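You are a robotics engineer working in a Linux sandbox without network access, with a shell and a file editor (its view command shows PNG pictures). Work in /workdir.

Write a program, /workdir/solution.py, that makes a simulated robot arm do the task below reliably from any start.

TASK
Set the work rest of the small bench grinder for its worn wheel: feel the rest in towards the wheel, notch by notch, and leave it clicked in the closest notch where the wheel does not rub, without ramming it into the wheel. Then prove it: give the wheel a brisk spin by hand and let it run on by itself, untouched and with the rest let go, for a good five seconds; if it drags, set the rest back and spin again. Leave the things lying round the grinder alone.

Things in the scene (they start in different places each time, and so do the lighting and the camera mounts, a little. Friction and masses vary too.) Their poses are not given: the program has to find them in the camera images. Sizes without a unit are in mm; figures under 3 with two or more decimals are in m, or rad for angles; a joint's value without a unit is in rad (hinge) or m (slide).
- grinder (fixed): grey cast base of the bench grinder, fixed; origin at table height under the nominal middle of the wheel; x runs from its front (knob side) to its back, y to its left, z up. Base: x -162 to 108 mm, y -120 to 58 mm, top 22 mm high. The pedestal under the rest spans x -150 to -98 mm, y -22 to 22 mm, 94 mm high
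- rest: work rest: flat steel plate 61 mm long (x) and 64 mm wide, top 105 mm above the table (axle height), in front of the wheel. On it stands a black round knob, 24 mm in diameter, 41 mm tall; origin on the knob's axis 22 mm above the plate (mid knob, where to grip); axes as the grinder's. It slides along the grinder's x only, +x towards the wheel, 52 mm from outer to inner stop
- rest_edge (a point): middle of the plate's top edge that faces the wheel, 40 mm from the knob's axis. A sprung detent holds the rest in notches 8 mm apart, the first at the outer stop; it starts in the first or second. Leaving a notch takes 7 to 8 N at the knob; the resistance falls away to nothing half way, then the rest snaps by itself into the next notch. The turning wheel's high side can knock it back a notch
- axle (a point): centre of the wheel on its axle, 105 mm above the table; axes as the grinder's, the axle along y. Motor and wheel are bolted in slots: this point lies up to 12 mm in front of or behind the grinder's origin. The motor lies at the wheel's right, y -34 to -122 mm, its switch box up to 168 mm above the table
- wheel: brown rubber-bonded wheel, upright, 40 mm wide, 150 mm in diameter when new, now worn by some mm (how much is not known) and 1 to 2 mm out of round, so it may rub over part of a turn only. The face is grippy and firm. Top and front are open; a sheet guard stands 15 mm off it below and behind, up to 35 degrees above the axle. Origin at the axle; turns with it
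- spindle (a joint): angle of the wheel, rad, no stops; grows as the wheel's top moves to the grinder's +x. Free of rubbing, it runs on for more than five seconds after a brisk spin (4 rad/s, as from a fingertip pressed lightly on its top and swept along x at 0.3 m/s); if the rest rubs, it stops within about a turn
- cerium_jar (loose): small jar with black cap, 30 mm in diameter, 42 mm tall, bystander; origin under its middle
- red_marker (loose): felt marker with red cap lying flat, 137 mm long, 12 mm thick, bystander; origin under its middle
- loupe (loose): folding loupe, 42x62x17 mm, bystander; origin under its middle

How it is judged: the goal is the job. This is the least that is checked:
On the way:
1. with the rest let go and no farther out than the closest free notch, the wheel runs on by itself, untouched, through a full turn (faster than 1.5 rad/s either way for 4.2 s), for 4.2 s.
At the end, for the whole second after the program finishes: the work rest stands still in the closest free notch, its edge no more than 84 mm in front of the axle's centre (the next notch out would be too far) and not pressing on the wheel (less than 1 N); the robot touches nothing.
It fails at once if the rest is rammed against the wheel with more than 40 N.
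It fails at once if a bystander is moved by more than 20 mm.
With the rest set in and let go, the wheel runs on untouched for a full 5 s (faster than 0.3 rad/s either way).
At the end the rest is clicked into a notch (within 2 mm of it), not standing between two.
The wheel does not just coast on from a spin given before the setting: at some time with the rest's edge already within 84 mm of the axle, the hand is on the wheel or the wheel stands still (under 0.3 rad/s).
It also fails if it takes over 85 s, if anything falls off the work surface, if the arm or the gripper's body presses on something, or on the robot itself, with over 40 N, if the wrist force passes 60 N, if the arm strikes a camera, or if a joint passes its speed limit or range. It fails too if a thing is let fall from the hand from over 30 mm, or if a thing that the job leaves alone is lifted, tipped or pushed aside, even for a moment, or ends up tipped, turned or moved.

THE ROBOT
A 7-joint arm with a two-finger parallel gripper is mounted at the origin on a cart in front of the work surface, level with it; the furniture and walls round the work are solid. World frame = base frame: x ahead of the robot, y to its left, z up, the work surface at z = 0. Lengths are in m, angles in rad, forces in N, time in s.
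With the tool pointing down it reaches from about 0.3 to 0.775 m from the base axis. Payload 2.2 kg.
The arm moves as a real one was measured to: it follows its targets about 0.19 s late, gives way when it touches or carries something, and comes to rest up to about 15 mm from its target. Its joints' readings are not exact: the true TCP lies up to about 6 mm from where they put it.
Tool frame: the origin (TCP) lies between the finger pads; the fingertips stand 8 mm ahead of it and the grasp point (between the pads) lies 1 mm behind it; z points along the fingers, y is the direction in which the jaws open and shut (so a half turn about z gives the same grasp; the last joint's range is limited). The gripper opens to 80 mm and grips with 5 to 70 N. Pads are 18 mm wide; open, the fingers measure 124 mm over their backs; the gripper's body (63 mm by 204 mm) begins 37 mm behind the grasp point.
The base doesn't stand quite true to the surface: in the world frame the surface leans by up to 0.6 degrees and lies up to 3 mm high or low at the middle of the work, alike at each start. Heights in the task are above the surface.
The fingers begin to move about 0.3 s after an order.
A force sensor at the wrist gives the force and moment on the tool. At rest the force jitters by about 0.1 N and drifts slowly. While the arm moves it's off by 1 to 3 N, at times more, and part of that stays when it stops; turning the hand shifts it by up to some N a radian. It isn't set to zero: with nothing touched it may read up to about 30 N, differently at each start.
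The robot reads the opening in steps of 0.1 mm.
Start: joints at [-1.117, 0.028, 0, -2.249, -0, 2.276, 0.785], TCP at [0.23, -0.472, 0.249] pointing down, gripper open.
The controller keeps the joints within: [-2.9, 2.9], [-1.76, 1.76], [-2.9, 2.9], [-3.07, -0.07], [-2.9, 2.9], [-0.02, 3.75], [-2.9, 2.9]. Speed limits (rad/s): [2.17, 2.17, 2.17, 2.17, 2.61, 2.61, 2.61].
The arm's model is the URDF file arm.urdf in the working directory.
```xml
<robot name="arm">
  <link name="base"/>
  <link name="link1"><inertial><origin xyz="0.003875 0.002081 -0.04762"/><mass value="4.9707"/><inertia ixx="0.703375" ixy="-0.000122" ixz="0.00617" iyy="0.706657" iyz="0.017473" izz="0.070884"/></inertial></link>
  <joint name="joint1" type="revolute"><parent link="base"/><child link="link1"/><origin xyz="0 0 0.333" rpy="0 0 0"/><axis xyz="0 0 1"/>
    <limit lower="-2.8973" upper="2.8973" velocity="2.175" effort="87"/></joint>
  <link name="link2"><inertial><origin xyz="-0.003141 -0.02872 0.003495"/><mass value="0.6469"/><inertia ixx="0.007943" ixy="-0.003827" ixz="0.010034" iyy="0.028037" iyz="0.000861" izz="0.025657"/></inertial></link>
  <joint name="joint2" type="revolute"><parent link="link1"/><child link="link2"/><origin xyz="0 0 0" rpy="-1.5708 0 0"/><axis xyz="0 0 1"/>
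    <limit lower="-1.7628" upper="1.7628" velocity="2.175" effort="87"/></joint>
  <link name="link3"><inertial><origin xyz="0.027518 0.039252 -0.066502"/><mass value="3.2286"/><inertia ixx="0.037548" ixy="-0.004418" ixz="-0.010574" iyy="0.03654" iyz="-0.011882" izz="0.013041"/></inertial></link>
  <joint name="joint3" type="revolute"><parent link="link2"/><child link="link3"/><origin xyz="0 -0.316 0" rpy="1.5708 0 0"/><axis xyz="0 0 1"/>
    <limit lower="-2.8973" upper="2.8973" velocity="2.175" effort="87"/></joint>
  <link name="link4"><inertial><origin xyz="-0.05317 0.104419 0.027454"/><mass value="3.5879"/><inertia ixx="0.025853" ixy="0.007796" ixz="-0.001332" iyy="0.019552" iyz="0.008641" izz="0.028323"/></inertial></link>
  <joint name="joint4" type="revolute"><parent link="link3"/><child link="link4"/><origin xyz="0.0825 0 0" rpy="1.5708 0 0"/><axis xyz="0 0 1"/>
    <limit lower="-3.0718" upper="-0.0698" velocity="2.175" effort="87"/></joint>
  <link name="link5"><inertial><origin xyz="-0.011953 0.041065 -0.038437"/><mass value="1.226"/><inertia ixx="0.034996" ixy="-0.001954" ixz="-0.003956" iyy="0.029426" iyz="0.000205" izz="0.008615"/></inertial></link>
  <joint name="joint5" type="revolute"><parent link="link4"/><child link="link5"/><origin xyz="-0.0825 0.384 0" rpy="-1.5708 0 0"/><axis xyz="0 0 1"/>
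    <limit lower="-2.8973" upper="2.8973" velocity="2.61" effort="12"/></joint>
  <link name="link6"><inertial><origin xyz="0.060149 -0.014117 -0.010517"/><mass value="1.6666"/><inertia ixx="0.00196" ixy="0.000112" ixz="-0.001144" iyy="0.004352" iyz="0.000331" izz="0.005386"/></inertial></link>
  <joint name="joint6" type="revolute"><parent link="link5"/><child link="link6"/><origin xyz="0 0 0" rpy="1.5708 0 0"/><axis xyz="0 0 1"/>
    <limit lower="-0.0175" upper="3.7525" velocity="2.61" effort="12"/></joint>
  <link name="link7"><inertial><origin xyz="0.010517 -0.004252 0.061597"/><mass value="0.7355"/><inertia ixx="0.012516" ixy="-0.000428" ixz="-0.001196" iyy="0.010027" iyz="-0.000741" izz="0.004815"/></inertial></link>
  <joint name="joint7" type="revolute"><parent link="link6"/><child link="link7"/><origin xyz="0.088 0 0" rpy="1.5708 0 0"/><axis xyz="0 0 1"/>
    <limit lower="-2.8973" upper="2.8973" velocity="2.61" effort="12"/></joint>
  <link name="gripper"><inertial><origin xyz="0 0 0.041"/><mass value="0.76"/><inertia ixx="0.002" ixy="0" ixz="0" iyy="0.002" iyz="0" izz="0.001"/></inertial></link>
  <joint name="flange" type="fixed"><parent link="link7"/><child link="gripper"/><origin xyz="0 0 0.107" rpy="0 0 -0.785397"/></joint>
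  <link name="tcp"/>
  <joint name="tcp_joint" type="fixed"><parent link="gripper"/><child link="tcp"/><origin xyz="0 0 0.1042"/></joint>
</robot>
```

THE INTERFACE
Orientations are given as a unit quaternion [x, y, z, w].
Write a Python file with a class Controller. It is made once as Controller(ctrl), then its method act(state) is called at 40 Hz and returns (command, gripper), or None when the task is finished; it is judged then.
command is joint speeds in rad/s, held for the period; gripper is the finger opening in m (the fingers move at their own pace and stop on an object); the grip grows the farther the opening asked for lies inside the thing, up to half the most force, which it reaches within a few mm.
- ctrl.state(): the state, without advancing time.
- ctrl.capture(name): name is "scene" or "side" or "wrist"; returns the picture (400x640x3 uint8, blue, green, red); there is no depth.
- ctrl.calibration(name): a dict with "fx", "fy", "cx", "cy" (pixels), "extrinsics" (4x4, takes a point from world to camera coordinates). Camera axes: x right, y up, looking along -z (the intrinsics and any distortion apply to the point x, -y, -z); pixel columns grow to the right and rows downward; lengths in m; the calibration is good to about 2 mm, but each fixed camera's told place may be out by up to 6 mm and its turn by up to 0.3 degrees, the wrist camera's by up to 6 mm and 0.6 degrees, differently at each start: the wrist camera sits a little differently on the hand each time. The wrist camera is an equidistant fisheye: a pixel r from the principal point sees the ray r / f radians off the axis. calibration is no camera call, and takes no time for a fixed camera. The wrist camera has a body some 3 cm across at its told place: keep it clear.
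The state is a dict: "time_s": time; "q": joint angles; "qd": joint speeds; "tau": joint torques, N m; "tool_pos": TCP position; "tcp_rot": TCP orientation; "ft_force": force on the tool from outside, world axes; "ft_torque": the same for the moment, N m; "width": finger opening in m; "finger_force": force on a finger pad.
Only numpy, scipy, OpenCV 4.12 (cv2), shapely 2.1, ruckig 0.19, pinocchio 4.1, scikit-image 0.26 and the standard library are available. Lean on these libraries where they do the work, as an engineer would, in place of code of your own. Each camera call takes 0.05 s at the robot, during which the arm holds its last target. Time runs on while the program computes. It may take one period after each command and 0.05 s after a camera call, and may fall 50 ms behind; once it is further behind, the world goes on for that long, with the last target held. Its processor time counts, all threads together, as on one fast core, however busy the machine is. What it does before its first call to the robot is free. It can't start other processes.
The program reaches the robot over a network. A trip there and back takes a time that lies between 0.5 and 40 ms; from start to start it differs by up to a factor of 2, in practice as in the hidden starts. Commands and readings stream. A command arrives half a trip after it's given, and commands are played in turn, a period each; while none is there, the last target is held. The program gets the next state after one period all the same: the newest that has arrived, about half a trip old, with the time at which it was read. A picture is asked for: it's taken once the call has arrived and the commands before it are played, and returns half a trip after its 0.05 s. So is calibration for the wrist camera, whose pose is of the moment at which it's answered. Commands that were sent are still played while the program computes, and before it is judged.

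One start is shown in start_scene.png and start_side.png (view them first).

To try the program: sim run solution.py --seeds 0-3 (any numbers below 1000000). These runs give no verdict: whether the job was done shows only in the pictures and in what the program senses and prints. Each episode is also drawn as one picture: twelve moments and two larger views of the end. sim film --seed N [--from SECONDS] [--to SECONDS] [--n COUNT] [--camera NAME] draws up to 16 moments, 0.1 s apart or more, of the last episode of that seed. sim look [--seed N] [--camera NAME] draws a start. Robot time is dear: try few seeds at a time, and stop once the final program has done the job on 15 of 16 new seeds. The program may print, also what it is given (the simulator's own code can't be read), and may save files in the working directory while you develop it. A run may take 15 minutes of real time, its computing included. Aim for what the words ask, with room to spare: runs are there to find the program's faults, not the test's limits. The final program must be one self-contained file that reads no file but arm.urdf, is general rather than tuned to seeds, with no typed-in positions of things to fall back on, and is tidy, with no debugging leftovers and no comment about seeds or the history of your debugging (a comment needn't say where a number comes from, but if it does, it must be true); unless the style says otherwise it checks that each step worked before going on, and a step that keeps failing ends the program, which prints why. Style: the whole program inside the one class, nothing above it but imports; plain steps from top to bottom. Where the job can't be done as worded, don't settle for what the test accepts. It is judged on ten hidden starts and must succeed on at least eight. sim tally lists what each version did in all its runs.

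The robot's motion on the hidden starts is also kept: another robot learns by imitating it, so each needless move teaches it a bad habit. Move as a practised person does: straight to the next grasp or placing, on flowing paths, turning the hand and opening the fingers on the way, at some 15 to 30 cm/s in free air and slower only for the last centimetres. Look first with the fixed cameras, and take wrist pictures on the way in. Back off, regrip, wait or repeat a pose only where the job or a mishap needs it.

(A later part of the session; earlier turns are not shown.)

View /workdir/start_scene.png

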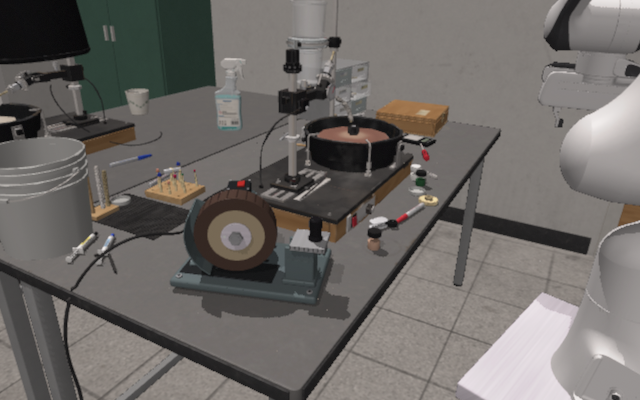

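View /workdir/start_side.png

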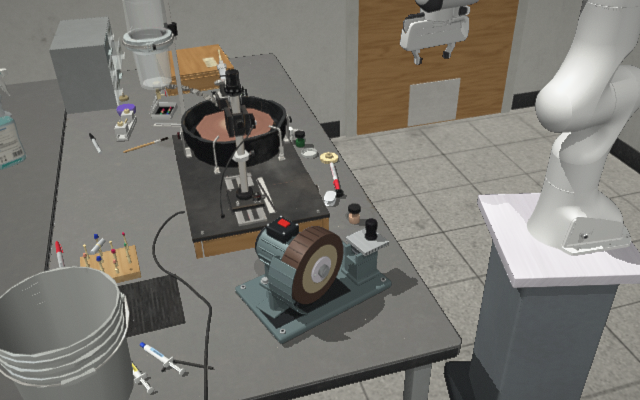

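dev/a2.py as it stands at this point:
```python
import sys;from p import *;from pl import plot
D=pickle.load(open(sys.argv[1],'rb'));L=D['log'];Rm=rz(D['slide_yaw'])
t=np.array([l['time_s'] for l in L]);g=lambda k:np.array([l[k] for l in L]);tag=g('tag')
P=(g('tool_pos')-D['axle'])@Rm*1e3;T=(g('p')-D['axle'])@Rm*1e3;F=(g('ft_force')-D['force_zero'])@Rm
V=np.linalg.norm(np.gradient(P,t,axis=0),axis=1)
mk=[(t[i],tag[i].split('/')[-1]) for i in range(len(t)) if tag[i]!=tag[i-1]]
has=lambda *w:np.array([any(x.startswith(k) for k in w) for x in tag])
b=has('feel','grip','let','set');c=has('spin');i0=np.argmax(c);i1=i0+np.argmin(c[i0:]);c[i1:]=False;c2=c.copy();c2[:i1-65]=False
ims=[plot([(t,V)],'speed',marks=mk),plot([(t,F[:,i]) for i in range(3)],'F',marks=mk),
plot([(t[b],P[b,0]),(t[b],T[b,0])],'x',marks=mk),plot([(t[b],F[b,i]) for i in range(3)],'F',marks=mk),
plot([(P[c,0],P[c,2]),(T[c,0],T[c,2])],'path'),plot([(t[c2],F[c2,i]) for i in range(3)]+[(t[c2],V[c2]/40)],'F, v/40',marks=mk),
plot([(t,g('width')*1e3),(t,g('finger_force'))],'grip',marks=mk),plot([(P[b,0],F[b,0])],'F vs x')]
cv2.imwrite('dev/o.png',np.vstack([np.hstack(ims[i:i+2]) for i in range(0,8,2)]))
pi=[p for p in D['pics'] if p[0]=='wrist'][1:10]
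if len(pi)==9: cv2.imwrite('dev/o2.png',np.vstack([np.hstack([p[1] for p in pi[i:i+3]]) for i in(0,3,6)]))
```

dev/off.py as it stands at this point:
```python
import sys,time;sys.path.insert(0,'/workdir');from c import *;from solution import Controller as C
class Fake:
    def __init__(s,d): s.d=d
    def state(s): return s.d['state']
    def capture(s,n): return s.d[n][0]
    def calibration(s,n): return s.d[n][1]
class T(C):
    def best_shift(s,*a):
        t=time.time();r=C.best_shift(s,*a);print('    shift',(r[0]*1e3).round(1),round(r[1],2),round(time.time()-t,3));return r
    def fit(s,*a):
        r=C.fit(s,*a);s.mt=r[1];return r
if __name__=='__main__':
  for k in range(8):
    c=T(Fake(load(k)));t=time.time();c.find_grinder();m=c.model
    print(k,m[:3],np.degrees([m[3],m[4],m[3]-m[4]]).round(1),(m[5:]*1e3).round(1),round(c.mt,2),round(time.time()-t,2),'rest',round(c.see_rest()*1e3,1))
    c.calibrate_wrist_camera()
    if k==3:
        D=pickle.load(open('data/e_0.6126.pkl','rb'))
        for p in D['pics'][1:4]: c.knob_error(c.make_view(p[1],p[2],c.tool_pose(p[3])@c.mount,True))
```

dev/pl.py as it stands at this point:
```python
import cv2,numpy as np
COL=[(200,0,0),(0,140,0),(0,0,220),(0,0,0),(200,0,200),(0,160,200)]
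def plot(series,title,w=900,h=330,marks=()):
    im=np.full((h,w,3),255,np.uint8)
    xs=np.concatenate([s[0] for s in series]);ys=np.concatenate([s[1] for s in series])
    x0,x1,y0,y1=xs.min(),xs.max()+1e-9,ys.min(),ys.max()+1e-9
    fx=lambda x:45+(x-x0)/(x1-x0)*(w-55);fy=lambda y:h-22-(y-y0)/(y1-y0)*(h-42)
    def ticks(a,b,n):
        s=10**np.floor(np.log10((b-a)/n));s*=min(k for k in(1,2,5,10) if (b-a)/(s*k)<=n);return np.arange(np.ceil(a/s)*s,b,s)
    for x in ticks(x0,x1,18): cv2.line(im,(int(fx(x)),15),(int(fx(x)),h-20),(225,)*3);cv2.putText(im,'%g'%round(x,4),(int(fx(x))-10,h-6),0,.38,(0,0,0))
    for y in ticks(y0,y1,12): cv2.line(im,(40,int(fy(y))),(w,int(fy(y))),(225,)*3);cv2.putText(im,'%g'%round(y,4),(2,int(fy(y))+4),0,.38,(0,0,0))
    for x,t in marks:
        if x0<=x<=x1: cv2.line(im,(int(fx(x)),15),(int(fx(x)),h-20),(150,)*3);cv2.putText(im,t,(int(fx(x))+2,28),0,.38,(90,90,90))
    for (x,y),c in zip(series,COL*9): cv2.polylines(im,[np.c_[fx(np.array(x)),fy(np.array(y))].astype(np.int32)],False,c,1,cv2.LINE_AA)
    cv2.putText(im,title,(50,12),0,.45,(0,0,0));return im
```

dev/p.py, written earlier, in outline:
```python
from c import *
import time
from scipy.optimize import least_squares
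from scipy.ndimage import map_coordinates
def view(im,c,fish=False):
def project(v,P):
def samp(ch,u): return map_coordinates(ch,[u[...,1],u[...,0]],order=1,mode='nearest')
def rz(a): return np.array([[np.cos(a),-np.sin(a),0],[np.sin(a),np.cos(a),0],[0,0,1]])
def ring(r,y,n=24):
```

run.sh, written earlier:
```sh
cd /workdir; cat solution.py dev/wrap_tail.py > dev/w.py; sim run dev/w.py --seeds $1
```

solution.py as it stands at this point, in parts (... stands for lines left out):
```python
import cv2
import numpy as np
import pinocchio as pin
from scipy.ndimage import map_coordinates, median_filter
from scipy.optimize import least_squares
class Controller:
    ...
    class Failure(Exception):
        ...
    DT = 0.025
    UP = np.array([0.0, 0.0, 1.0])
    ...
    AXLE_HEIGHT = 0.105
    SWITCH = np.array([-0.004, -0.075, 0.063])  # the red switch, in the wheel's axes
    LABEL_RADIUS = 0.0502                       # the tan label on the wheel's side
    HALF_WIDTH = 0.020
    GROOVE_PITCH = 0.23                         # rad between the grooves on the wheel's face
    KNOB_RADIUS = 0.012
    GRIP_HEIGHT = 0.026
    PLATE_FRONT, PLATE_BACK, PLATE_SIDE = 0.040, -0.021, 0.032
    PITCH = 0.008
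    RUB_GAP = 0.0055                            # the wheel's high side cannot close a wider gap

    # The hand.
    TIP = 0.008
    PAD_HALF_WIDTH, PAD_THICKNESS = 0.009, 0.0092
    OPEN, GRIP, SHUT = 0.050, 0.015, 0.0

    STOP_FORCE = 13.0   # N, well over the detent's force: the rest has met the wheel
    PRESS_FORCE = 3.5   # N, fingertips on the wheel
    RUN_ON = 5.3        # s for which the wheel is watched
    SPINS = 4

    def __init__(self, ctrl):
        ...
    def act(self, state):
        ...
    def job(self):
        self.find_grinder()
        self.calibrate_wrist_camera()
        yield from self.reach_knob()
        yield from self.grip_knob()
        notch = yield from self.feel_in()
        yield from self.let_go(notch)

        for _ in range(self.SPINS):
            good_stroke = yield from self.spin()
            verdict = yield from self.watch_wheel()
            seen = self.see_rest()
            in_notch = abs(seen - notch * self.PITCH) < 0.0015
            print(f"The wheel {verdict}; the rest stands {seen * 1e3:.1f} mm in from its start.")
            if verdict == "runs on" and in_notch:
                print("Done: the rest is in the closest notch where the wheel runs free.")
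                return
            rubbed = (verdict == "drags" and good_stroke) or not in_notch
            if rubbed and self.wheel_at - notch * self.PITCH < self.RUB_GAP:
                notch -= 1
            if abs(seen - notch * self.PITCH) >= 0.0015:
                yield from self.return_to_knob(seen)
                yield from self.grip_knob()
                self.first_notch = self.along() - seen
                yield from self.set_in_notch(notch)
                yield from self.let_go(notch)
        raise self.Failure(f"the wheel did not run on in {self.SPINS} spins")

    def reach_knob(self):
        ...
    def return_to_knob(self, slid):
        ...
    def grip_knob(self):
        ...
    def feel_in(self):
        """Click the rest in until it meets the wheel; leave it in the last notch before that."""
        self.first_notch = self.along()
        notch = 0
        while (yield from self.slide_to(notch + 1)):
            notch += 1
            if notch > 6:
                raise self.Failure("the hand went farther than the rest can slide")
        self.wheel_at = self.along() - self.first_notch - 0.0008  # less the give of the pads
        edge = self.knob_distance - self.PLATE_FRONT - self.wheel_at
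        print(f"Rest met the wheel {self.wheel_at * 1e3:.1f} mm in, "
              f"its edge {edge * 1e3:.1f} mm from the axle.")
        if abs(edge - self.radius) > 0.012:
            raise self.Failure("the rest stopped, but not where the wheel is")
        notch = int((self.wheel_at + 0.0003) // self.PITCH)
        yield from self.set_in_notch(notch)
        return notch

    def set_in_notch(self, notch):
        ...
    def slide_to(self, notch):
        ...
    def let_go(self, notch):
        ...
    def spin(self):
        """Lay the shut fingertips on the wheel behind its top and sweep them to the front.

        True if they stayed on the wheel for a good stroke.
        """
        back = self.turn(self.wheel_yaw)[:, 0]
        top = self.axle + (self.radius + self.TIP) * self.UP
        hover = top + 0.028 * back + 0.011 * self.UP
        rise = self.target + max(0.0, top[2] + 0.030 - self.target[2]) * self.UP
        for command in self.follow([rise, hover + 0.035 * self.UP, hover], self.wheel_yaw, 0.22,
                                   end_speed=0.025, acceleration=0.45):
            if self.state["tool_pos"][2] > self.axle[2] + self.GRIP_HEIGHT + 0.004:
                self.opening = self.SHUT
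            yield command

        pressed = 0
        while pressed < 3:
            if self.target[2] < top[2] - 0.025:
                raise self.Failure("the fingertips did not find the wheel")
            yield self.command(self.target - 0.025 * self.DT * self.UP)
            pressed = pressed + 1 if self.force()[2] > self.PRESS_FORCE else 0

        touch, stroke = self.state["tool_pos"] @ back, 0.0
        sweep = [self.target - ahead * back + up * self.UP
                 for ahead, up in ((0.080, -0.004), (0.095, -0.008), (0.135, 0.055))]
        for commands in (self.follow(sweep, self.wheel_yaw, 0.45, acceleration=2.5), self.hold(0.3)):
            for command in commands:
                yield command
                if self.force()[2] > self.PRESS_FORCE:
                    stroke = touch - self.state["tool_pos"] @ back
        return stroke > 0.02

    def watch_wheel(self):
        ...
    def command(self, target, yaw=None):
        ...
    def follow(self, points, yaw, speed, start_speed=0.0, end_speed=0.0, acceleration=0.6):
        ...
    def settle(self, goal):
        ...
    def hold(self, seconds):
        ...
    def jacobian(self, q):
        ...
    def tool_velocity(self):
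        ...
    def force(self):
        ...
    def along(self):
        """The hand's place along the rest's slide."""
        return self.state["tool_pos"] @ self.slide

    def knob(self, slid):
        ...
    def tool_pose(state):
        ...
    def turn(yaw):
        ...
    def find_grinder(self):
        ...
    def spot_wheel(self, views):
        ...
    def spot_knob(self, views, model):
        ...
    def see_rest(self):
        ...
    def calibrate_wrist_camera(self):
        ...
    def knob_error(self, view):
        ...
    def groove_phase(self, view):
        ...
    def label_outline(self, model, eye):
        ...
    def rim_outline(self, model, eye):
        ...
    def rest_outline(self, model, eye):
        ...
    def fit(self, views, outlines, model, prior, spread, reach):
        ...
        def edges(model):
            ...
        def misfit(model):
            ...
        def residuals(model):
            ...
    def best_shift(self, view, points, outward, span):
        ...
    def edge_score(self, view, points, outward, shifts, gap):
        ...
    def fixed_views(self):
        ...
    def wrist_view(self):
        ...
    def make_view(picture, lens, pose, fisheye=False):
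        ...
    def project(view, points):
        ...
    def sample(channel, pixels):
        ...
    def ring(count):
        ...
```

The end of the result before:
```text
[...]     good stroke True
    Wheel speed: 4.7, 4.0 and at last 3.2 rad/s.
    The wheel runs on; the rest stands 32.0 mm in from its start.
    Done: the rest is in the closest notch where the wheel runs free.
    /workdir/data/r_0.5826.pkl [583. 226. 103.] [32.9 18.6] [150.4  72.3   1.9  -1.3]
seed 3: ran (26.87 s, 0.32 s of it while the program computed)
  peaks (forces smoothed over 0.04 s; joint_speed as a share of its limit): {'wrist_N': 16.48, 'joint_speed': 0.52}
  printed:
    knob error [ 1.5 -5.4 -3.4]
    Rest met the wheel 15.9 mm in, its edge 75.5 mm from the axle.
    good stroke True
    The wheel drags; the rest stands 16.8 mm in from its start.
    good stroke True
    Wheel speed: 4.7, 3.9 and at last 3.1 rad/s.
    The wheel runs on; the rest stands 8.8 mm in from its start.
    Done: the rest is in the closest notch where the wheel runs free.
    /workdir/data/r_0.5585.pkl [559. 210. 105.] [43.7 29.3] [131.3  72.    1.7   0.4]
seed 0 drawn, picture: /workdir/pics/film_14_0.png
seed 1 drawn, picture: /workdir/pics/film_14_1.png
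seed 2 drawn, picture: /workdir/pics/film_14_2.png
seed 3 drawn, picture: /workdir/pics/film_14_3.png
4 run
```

```bash
cd /workdir; python dev/a2.py data/r_0.5585.pkl; cp dev/o.png dev/o3.png; cat > dev/a5.py <<'E'
import sys;from off import *;from pl import plot
def mk(f):
    D=pickle.load(open(f,'rb'));c=C.__new__(C);c.__dict__.update(D);return c
rows=[]
for f in sys.argv[1:]:
    c=mk(f);m=c.model;r=[];Rm=c.turn(c.slide_yaw)
    S=[p for p in c.pics if p[0]=='scene'];Sd=[p for p in c.pics if p[0]=='side']
    for n,p,sh in(('scene',S[0],m[9:12]),('scene',S[1],m[9:12]),('side',Sd[1],m[12:]),('scene',S[-1],m[9:12])):
        v=c.make_view(p[1],c.cal[n],np.linalg.inv(c.cal[n]['extrinsics']))
        X,Z=np.meshgrid(np.arange(.08,-.17,-.00055),np.arange(.09,-.08,-.00055))
        U=c.project(v,np.stack([X,X*0+.012,Z],-1)@Rm.T+m[:3]+sh).astype(np.float32);r.append(cv2.convertScaleAbs(cv2.remap(p[1],U,None,cv2.INTER_CUBIC),alpha=1.5))
    rows.append(np.hstack(r))
    L=[l for l in c.log if l['tag'].startswith('grip')];i=[j for j,l in enumerate(L) if l['finger_force']>20][0]
    print(f,'lateral move at grip',((L[i+2]['tool_pos']-L[i-10]['tool_pos'])@Rm*1e3).round(1),'peak',max(abs((l['ft_force']-L[0]['ft_force'])@Rm[:,1]) for l in L[:i+3]).round(1))
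cv2.imwrite('dev/o.png',np.vstack(rows))
E
python dev/a5.py data/r_0.6089.pkl data/r_0.5998.pkl data/r_0.5826.pkl data/r_0.5585.pkl
```

View /workdir/dev/o3.png

View /workdir/dev/o.png

```text
data/r_0.6089.pkl lateral move at grip [0. 1. 0.] peak 4.5
data/r_0.5998.pkl lateral move at grip [ 0.4  2.1 -0. ] peak 7.4
data/r_0.5826.pkl lateral move at grip [0.1 2.7 0.1] peak 6.9
data/r_0.5585.pkl lateral move at grip [ 0.3  1.8 -0. ] peak 7.3
```

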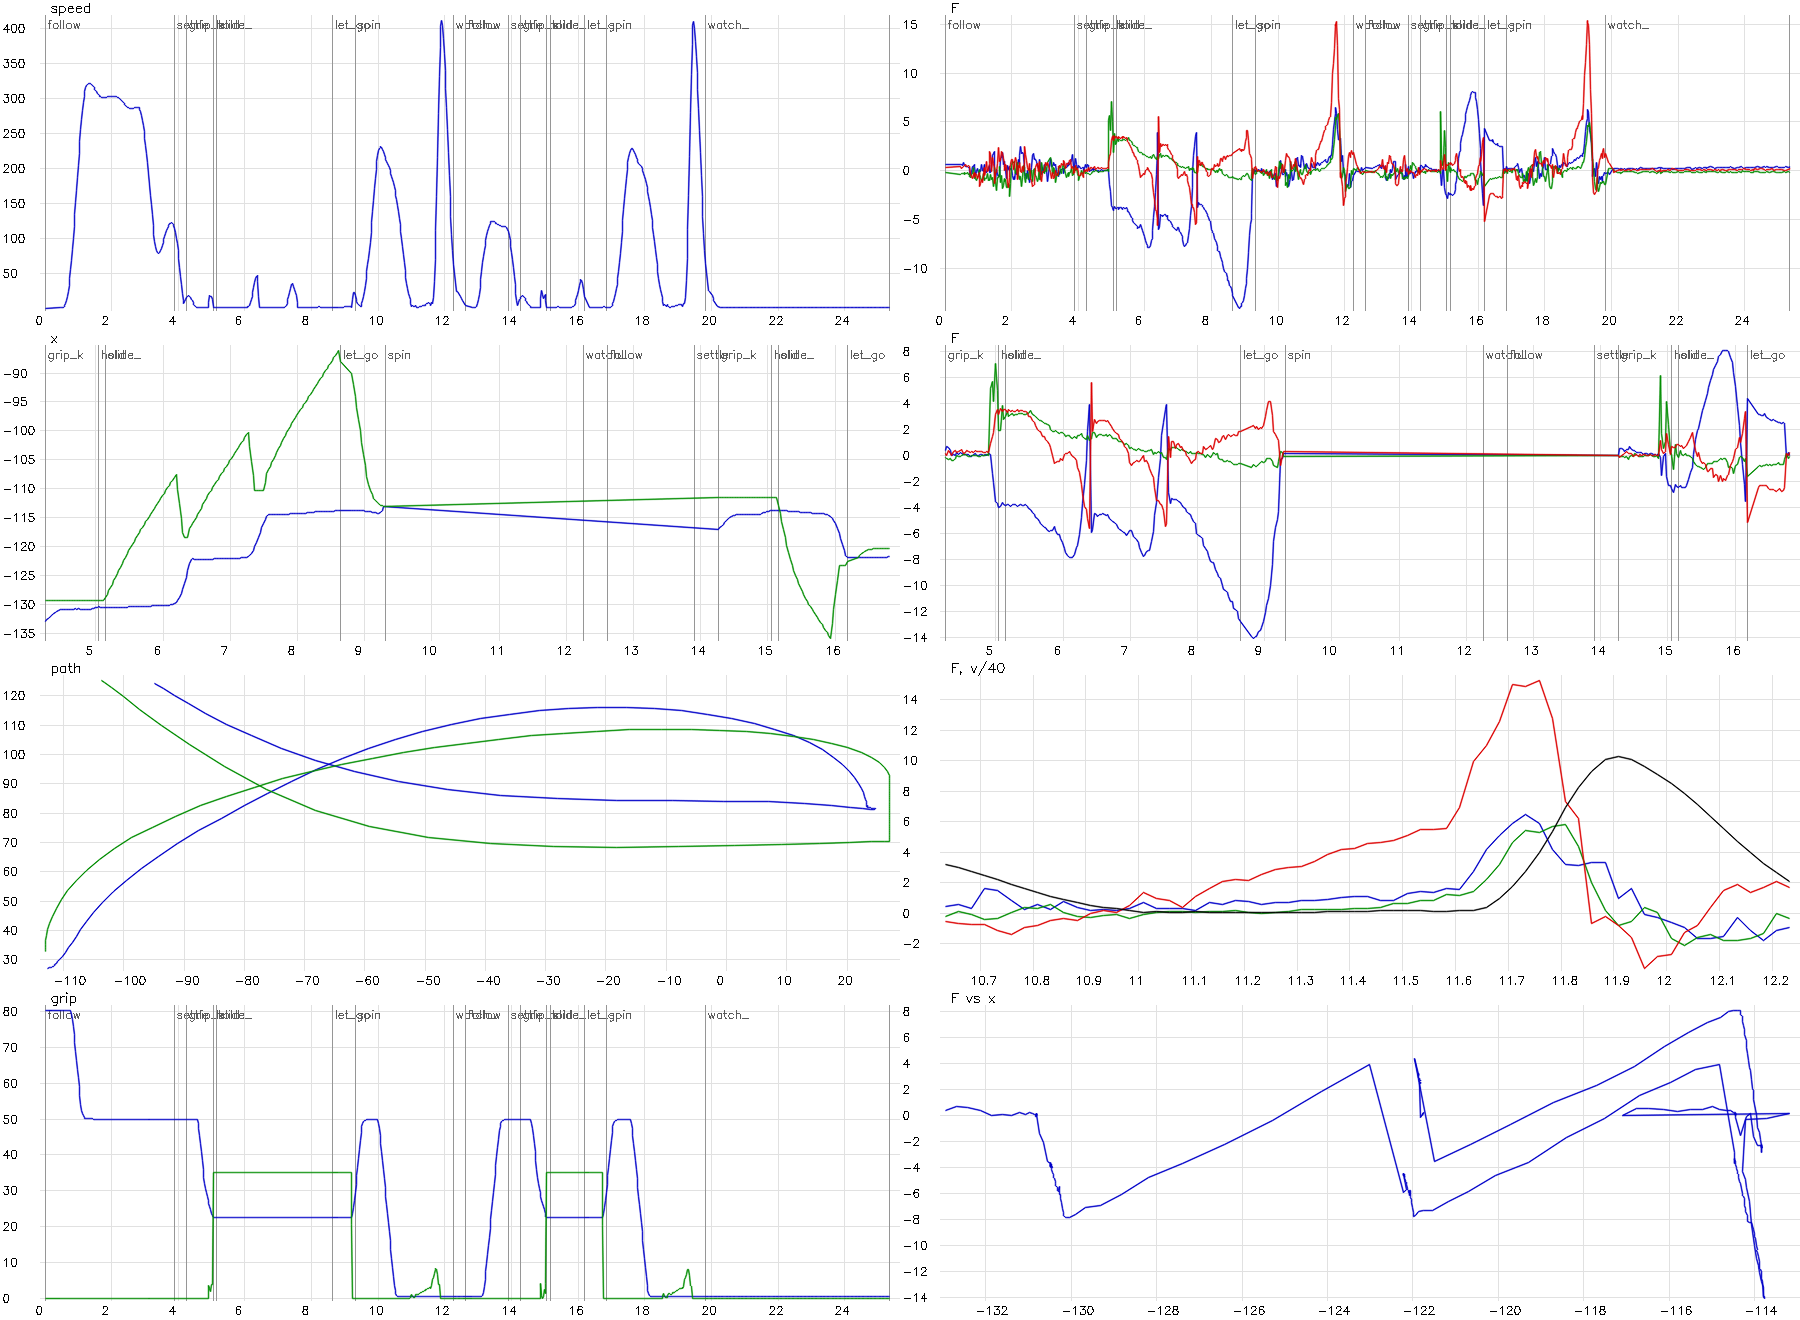

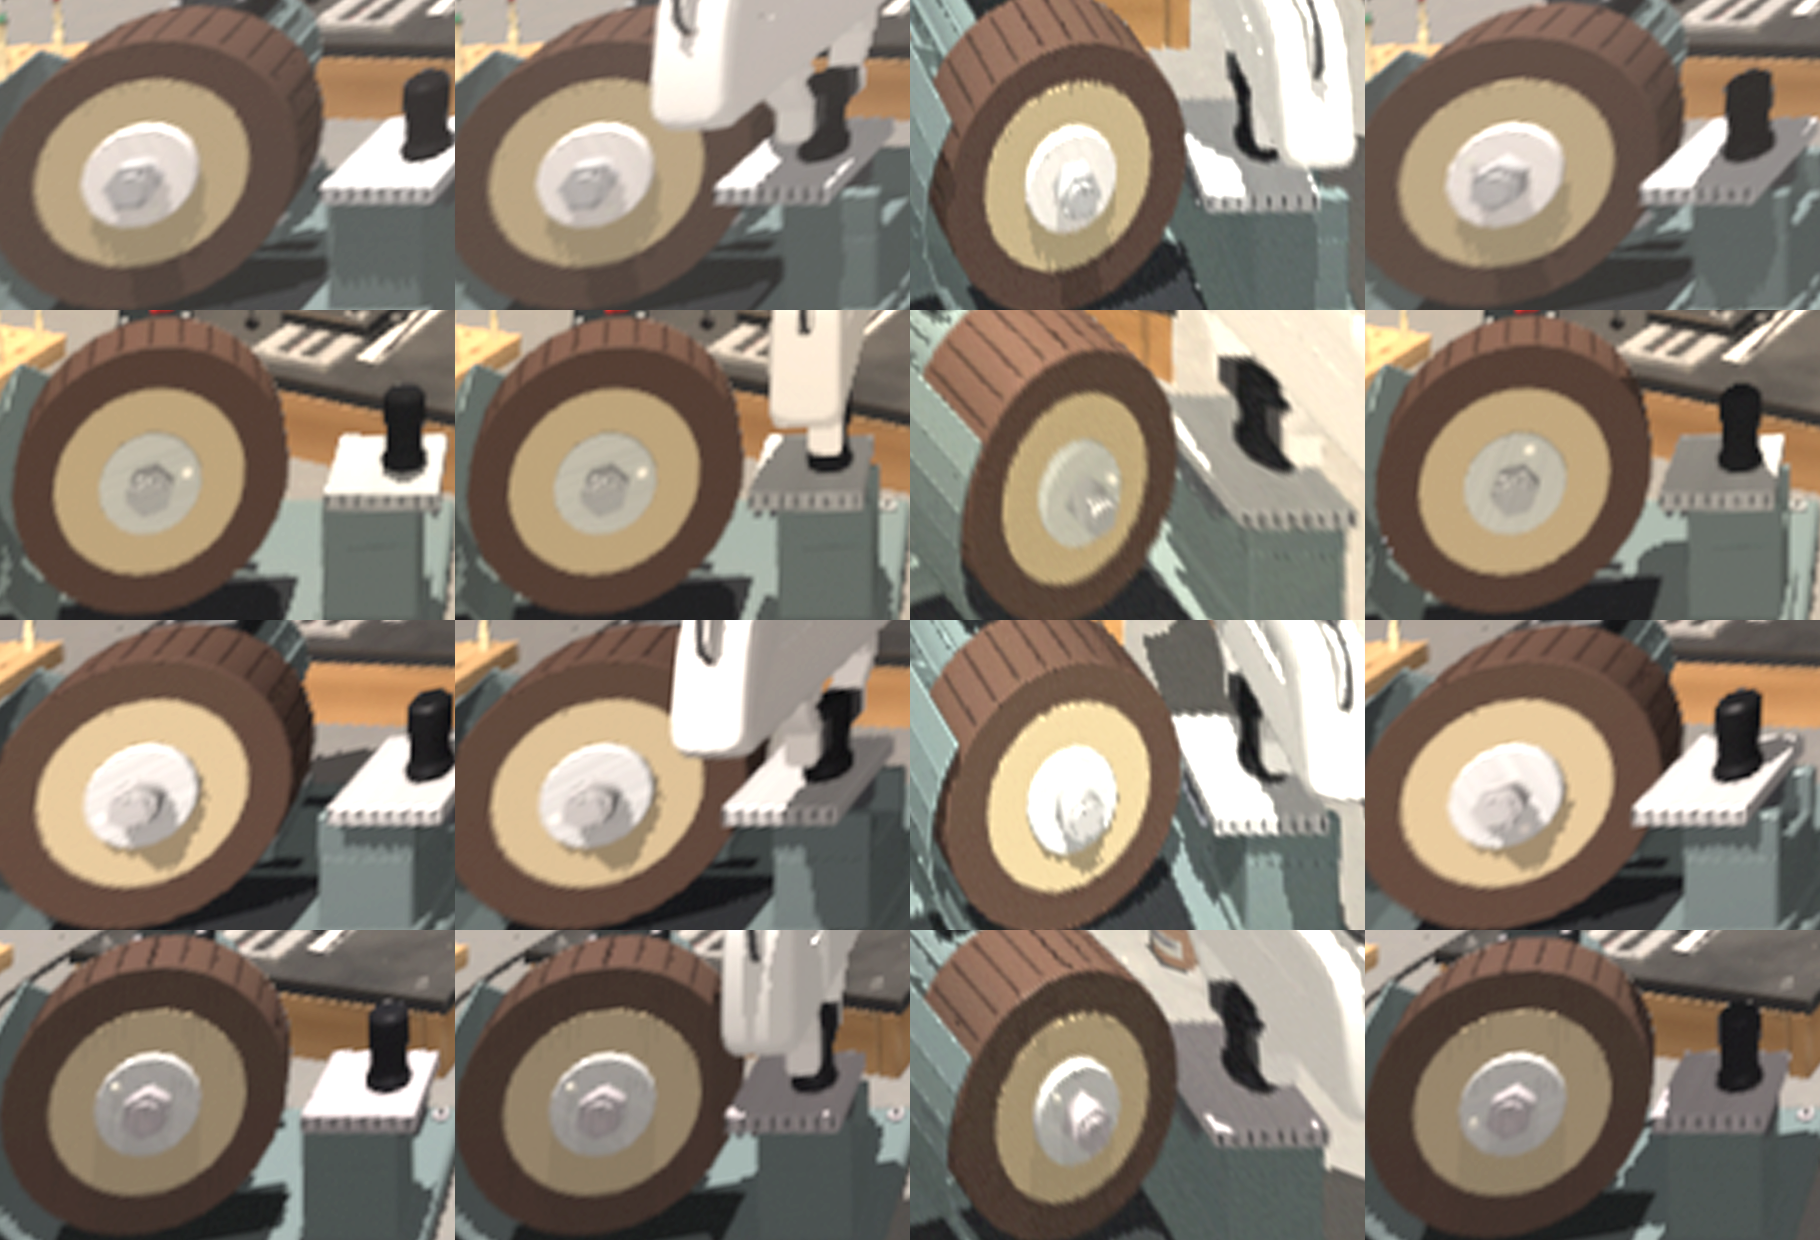

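```bash
cd /workdir; cat > dev/a6.py <<'E'
import sys;from p import *;from pl import plot
ims=[]
for f in sys.argv[1:]:
    D=pickle.load(open(f,'rb'));L=D['log'];Rm=rz(D['slide_yaw'])
    i0=[i for i,l in enumerate(L) if l['finger_force']>20][0];i1=[i for i,l in enumerate(L) if l['tag'].startswith('let')][0];F0=L[i0-20]['ft_force'];L=L[i0:i1+8]
    x=np.array([l['tool_pos'] for l in L])@Rm[:,0]*1e3;F=(np.array([l['ft_force'] for l in L])-F0)@Rm[:,0];x-=x[4]
    ims.append(np.hstack([plot([(x,F)],f,w=1100),plot([(x[x>x.max()-3],F[x>x.max()-3])],f,w=700)]))
cv2.imwrite('dev/o.png',np.vstack(ims))
E
python dev/a6.py data/r_0.6089.pkl data/r_0.5998.pkl data/r_0.5826.pkl data/r_0.5585.pkl
```

View /workdir/dev/o.png

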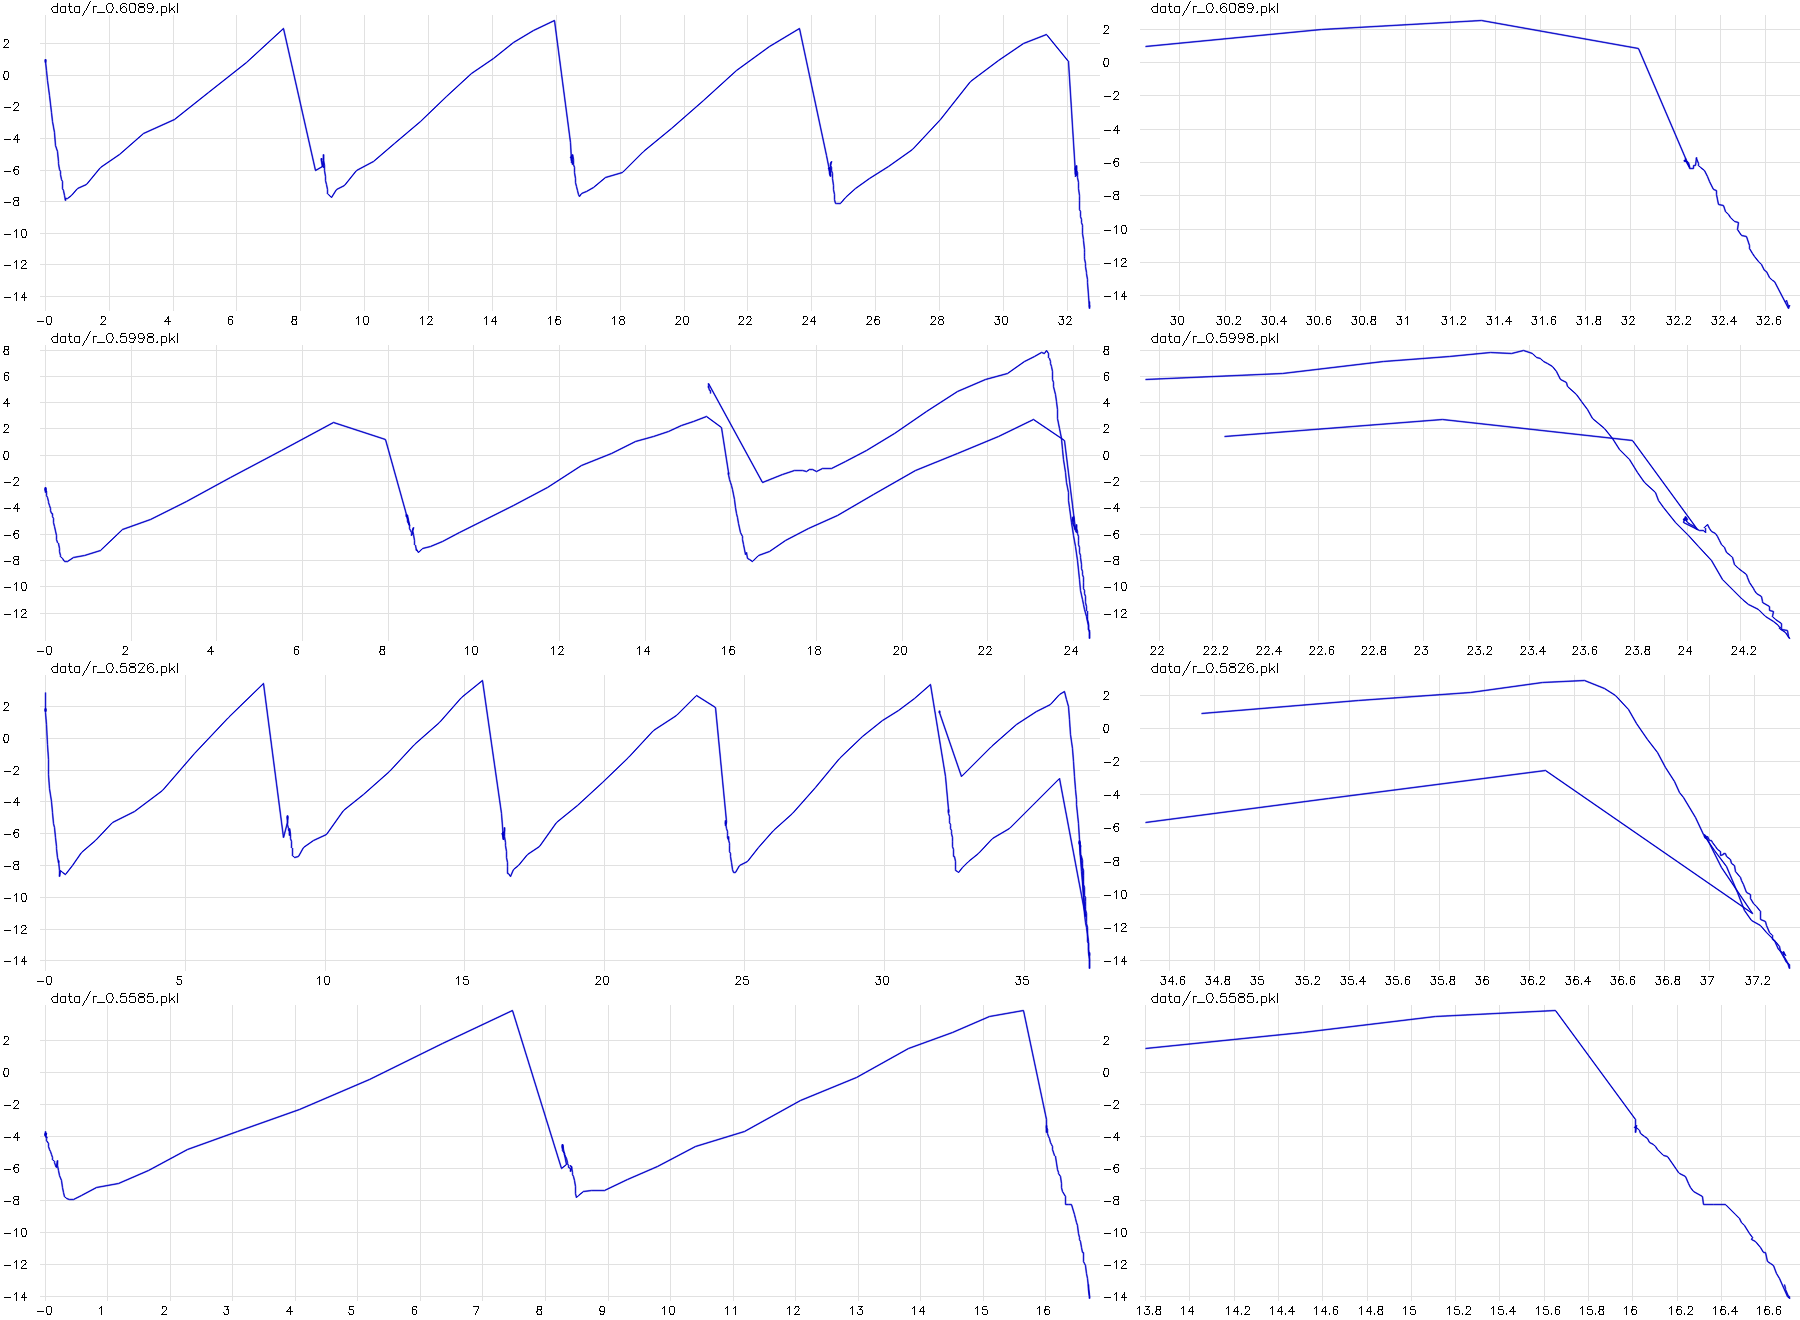

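```bash
cd /workdir; cat > dev/ed.py <<'E'
s=open('/workdir/solution.py').read()
def rep(a,b,n=1):
    global s
    assert s.count(a)==n,(a,s.count(a))
    s=s.replace(a,b)
def between(a,b,new):
    global s
    i=s.index(a);j=s.index(b,i);s=s[:i]+new+s[j:]
def save(): open('/workdir/solution.py','w').write(s)
E
cat > dev/x.py <<'E'
from ed import *
rep("self.first_notch - 0.0008  # less the give of the pads","self.first_notch")
rep("        notch = int((self.wheel_at + 0.0003) // self.PITCH)\n","")
rep('''        """The hand's place along the rest's slide."""
        return self.state["tool_pos"] @ self.slide''','''        """The gripped knob's place along the rest's slide."""
        return (self.state["tool_pos"] + self.PAD_GIVE * self.force()) @ self.slide''')
rep("    OPEN, GRIP, SHUT","    PAD_GIVE = 0.00006  # m/N, of the knob in the grip\n    OPEN, GRIP, SHUT")
rep("(0.080, -0.004), (0.095, -0.008)","(0.080, 0.001), (0.095, -0.004)")
rep("in_notch = abs(seen - notch * self.PITCH) < 0.0015","in_notch = abs(seen - notch * self.PITCH) < self.IN_NOTCH")
rep(">= 0.0015:",">= self.IN_NOTCH:")
rep("    RUB_GAP =","    IN_NOTCH = 0.0018\n    RUB_GAP =")
save()
E
python dev/x.py; sed -i 's/PEEK=True/PEEK=False/' dev/wrap_tail.py; sed -i '2i np.set_printoptions(suppress=True)' dev/wrap_tail.py; sh dev/run.sh 1 | grep -v drawn;  sh dev/run.sh 4-7 | grep -v drawn
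```

```text
seed 1: ran (27.37 s, 0.3 s of it while the program computed)
  peaks (forces smoothed over 0.04 s; joint_speed as a share of its limit): {'wrist_N': 15.22, 'joint_speed': 0.51}
  printed:
    knob error [ 0.7 -4.7 -2.1]
    Rest met the wheel 23.7 mm in, its edge 77.3 mm from the axle.
    good stroke True
    The wheel drags; the rest stands 24.0 mm in from its start.
    good stroke True
    Wheel speed: 4.9, 4.0 and at last 3.3 rad/s.
    The wheel runs on; the rest stands 16.0 mm in from its start.
    Done: the rest is in the closest notch where the wheel runs free.
    /workdir/data/r_0.5998.pkl [600. 217. 104.] [52.1 37.7] [141.1  71.8  -0.8  -0.1]
1 run
seed 4: ran (21.46 s, 0.24 s of it while the program computed)
  peaks (forces smoothed over 0.04 s; joint_speed as a share of its limit): {'wrist_N': 13.88, 'joint_speed': 0.62}
  printed:
    knob error [ 2.5 -5.1 -2.1]
    Rest met the wheel 26.1 mm in, its edge 76.7 mm from the axle.
    good stroke False
    Wheel speed: 3.3, 2.6 and at last 2.0 rad/s.
    The wheel runs on; the rest stands 24.4 mm in from its start.
    Done: the rest is in the closest notch where the wheel runs free.
    /workdir/data/r_0.6288.pkl [629. 243. 104.] [32.9 18.4] [142.9  71.9  -1.   -1.1]
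seed 5: ran (21.25 s, 0.26 s of it while the program computed)
  peaks (forces smoothed over 0.04 s; joint_speed as a share of its limit): {'wrist_N': 14.4, 'joint_speed': 0.62}
  printed:
    knob error [ 0.2 -6.6 -6.6]
    Rest met the wheel 22.8 mm in, its edge 74.8 mm from the axle.
    good stroke False
    Wheel speed: 3.9, 3.0 and at last 2.3 rad/s.
    The wheel runs on; the rest stands 16.4 mm in from its start.
    Done: the rest is in the closest notch where the wheel runs free.
    /workdir/data/r_0.6086.pkl [609. 268. 105.] [37.4 22.8] [137.6  71.6   1.3  -1.7]
seed 6: ran (22.28 s, 0.15 s of it while the program computed)
  peaks (forces smoothed over 0.04 s; joint_speed as a share of its limit): {'wrist_N': 14.46, 'joint_speed': 0.6}
  printed:
    knob error [-0.1 -6.6 -4.7]
    Rest met the wheel 35.1 mm in, its edge 77.4 mm from the axle.
    good stroke False
    Wheel speed: 3.0, 3.8 and at last 3.1 rad/s.
    The wheel runs on; the rest stands 32.4 mm in from its start.
    Done: the rest is in the closest notch where the wheel runs free.
    /workdir/data/r_0.6106.pkl [611. 232. 105.] [39.1 24.7] [152.5  72.   -1.1   0.1]
seed 7: ran (19.29 s, 0.25 s of it while the program computed)
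  peaks (forces smoothed over 0.04 s; joint_speed as a share of its limit): {'wrist_N': 14.37, 'joint_speed': 0.62}
  printed:
    knob error [ 3.7 -5.1 -6.1]
    Rest met the wheel 20.4 mm in, its edge 75.3 mm from the axle.
    good stroke False
    Wheel speed: 3.4, 2.7 and at last 2.0 rad/s.
    The wheel runs on; the rest stands 16.4 mm in from its start.
    Done: the rest is in the closest notch where the wheel runs free.
    /workdir/data/r_0.5992.pkl [599. 279. 104.] [36.  21.5] [135.7  72.1   1.    1.1]
4 run
```

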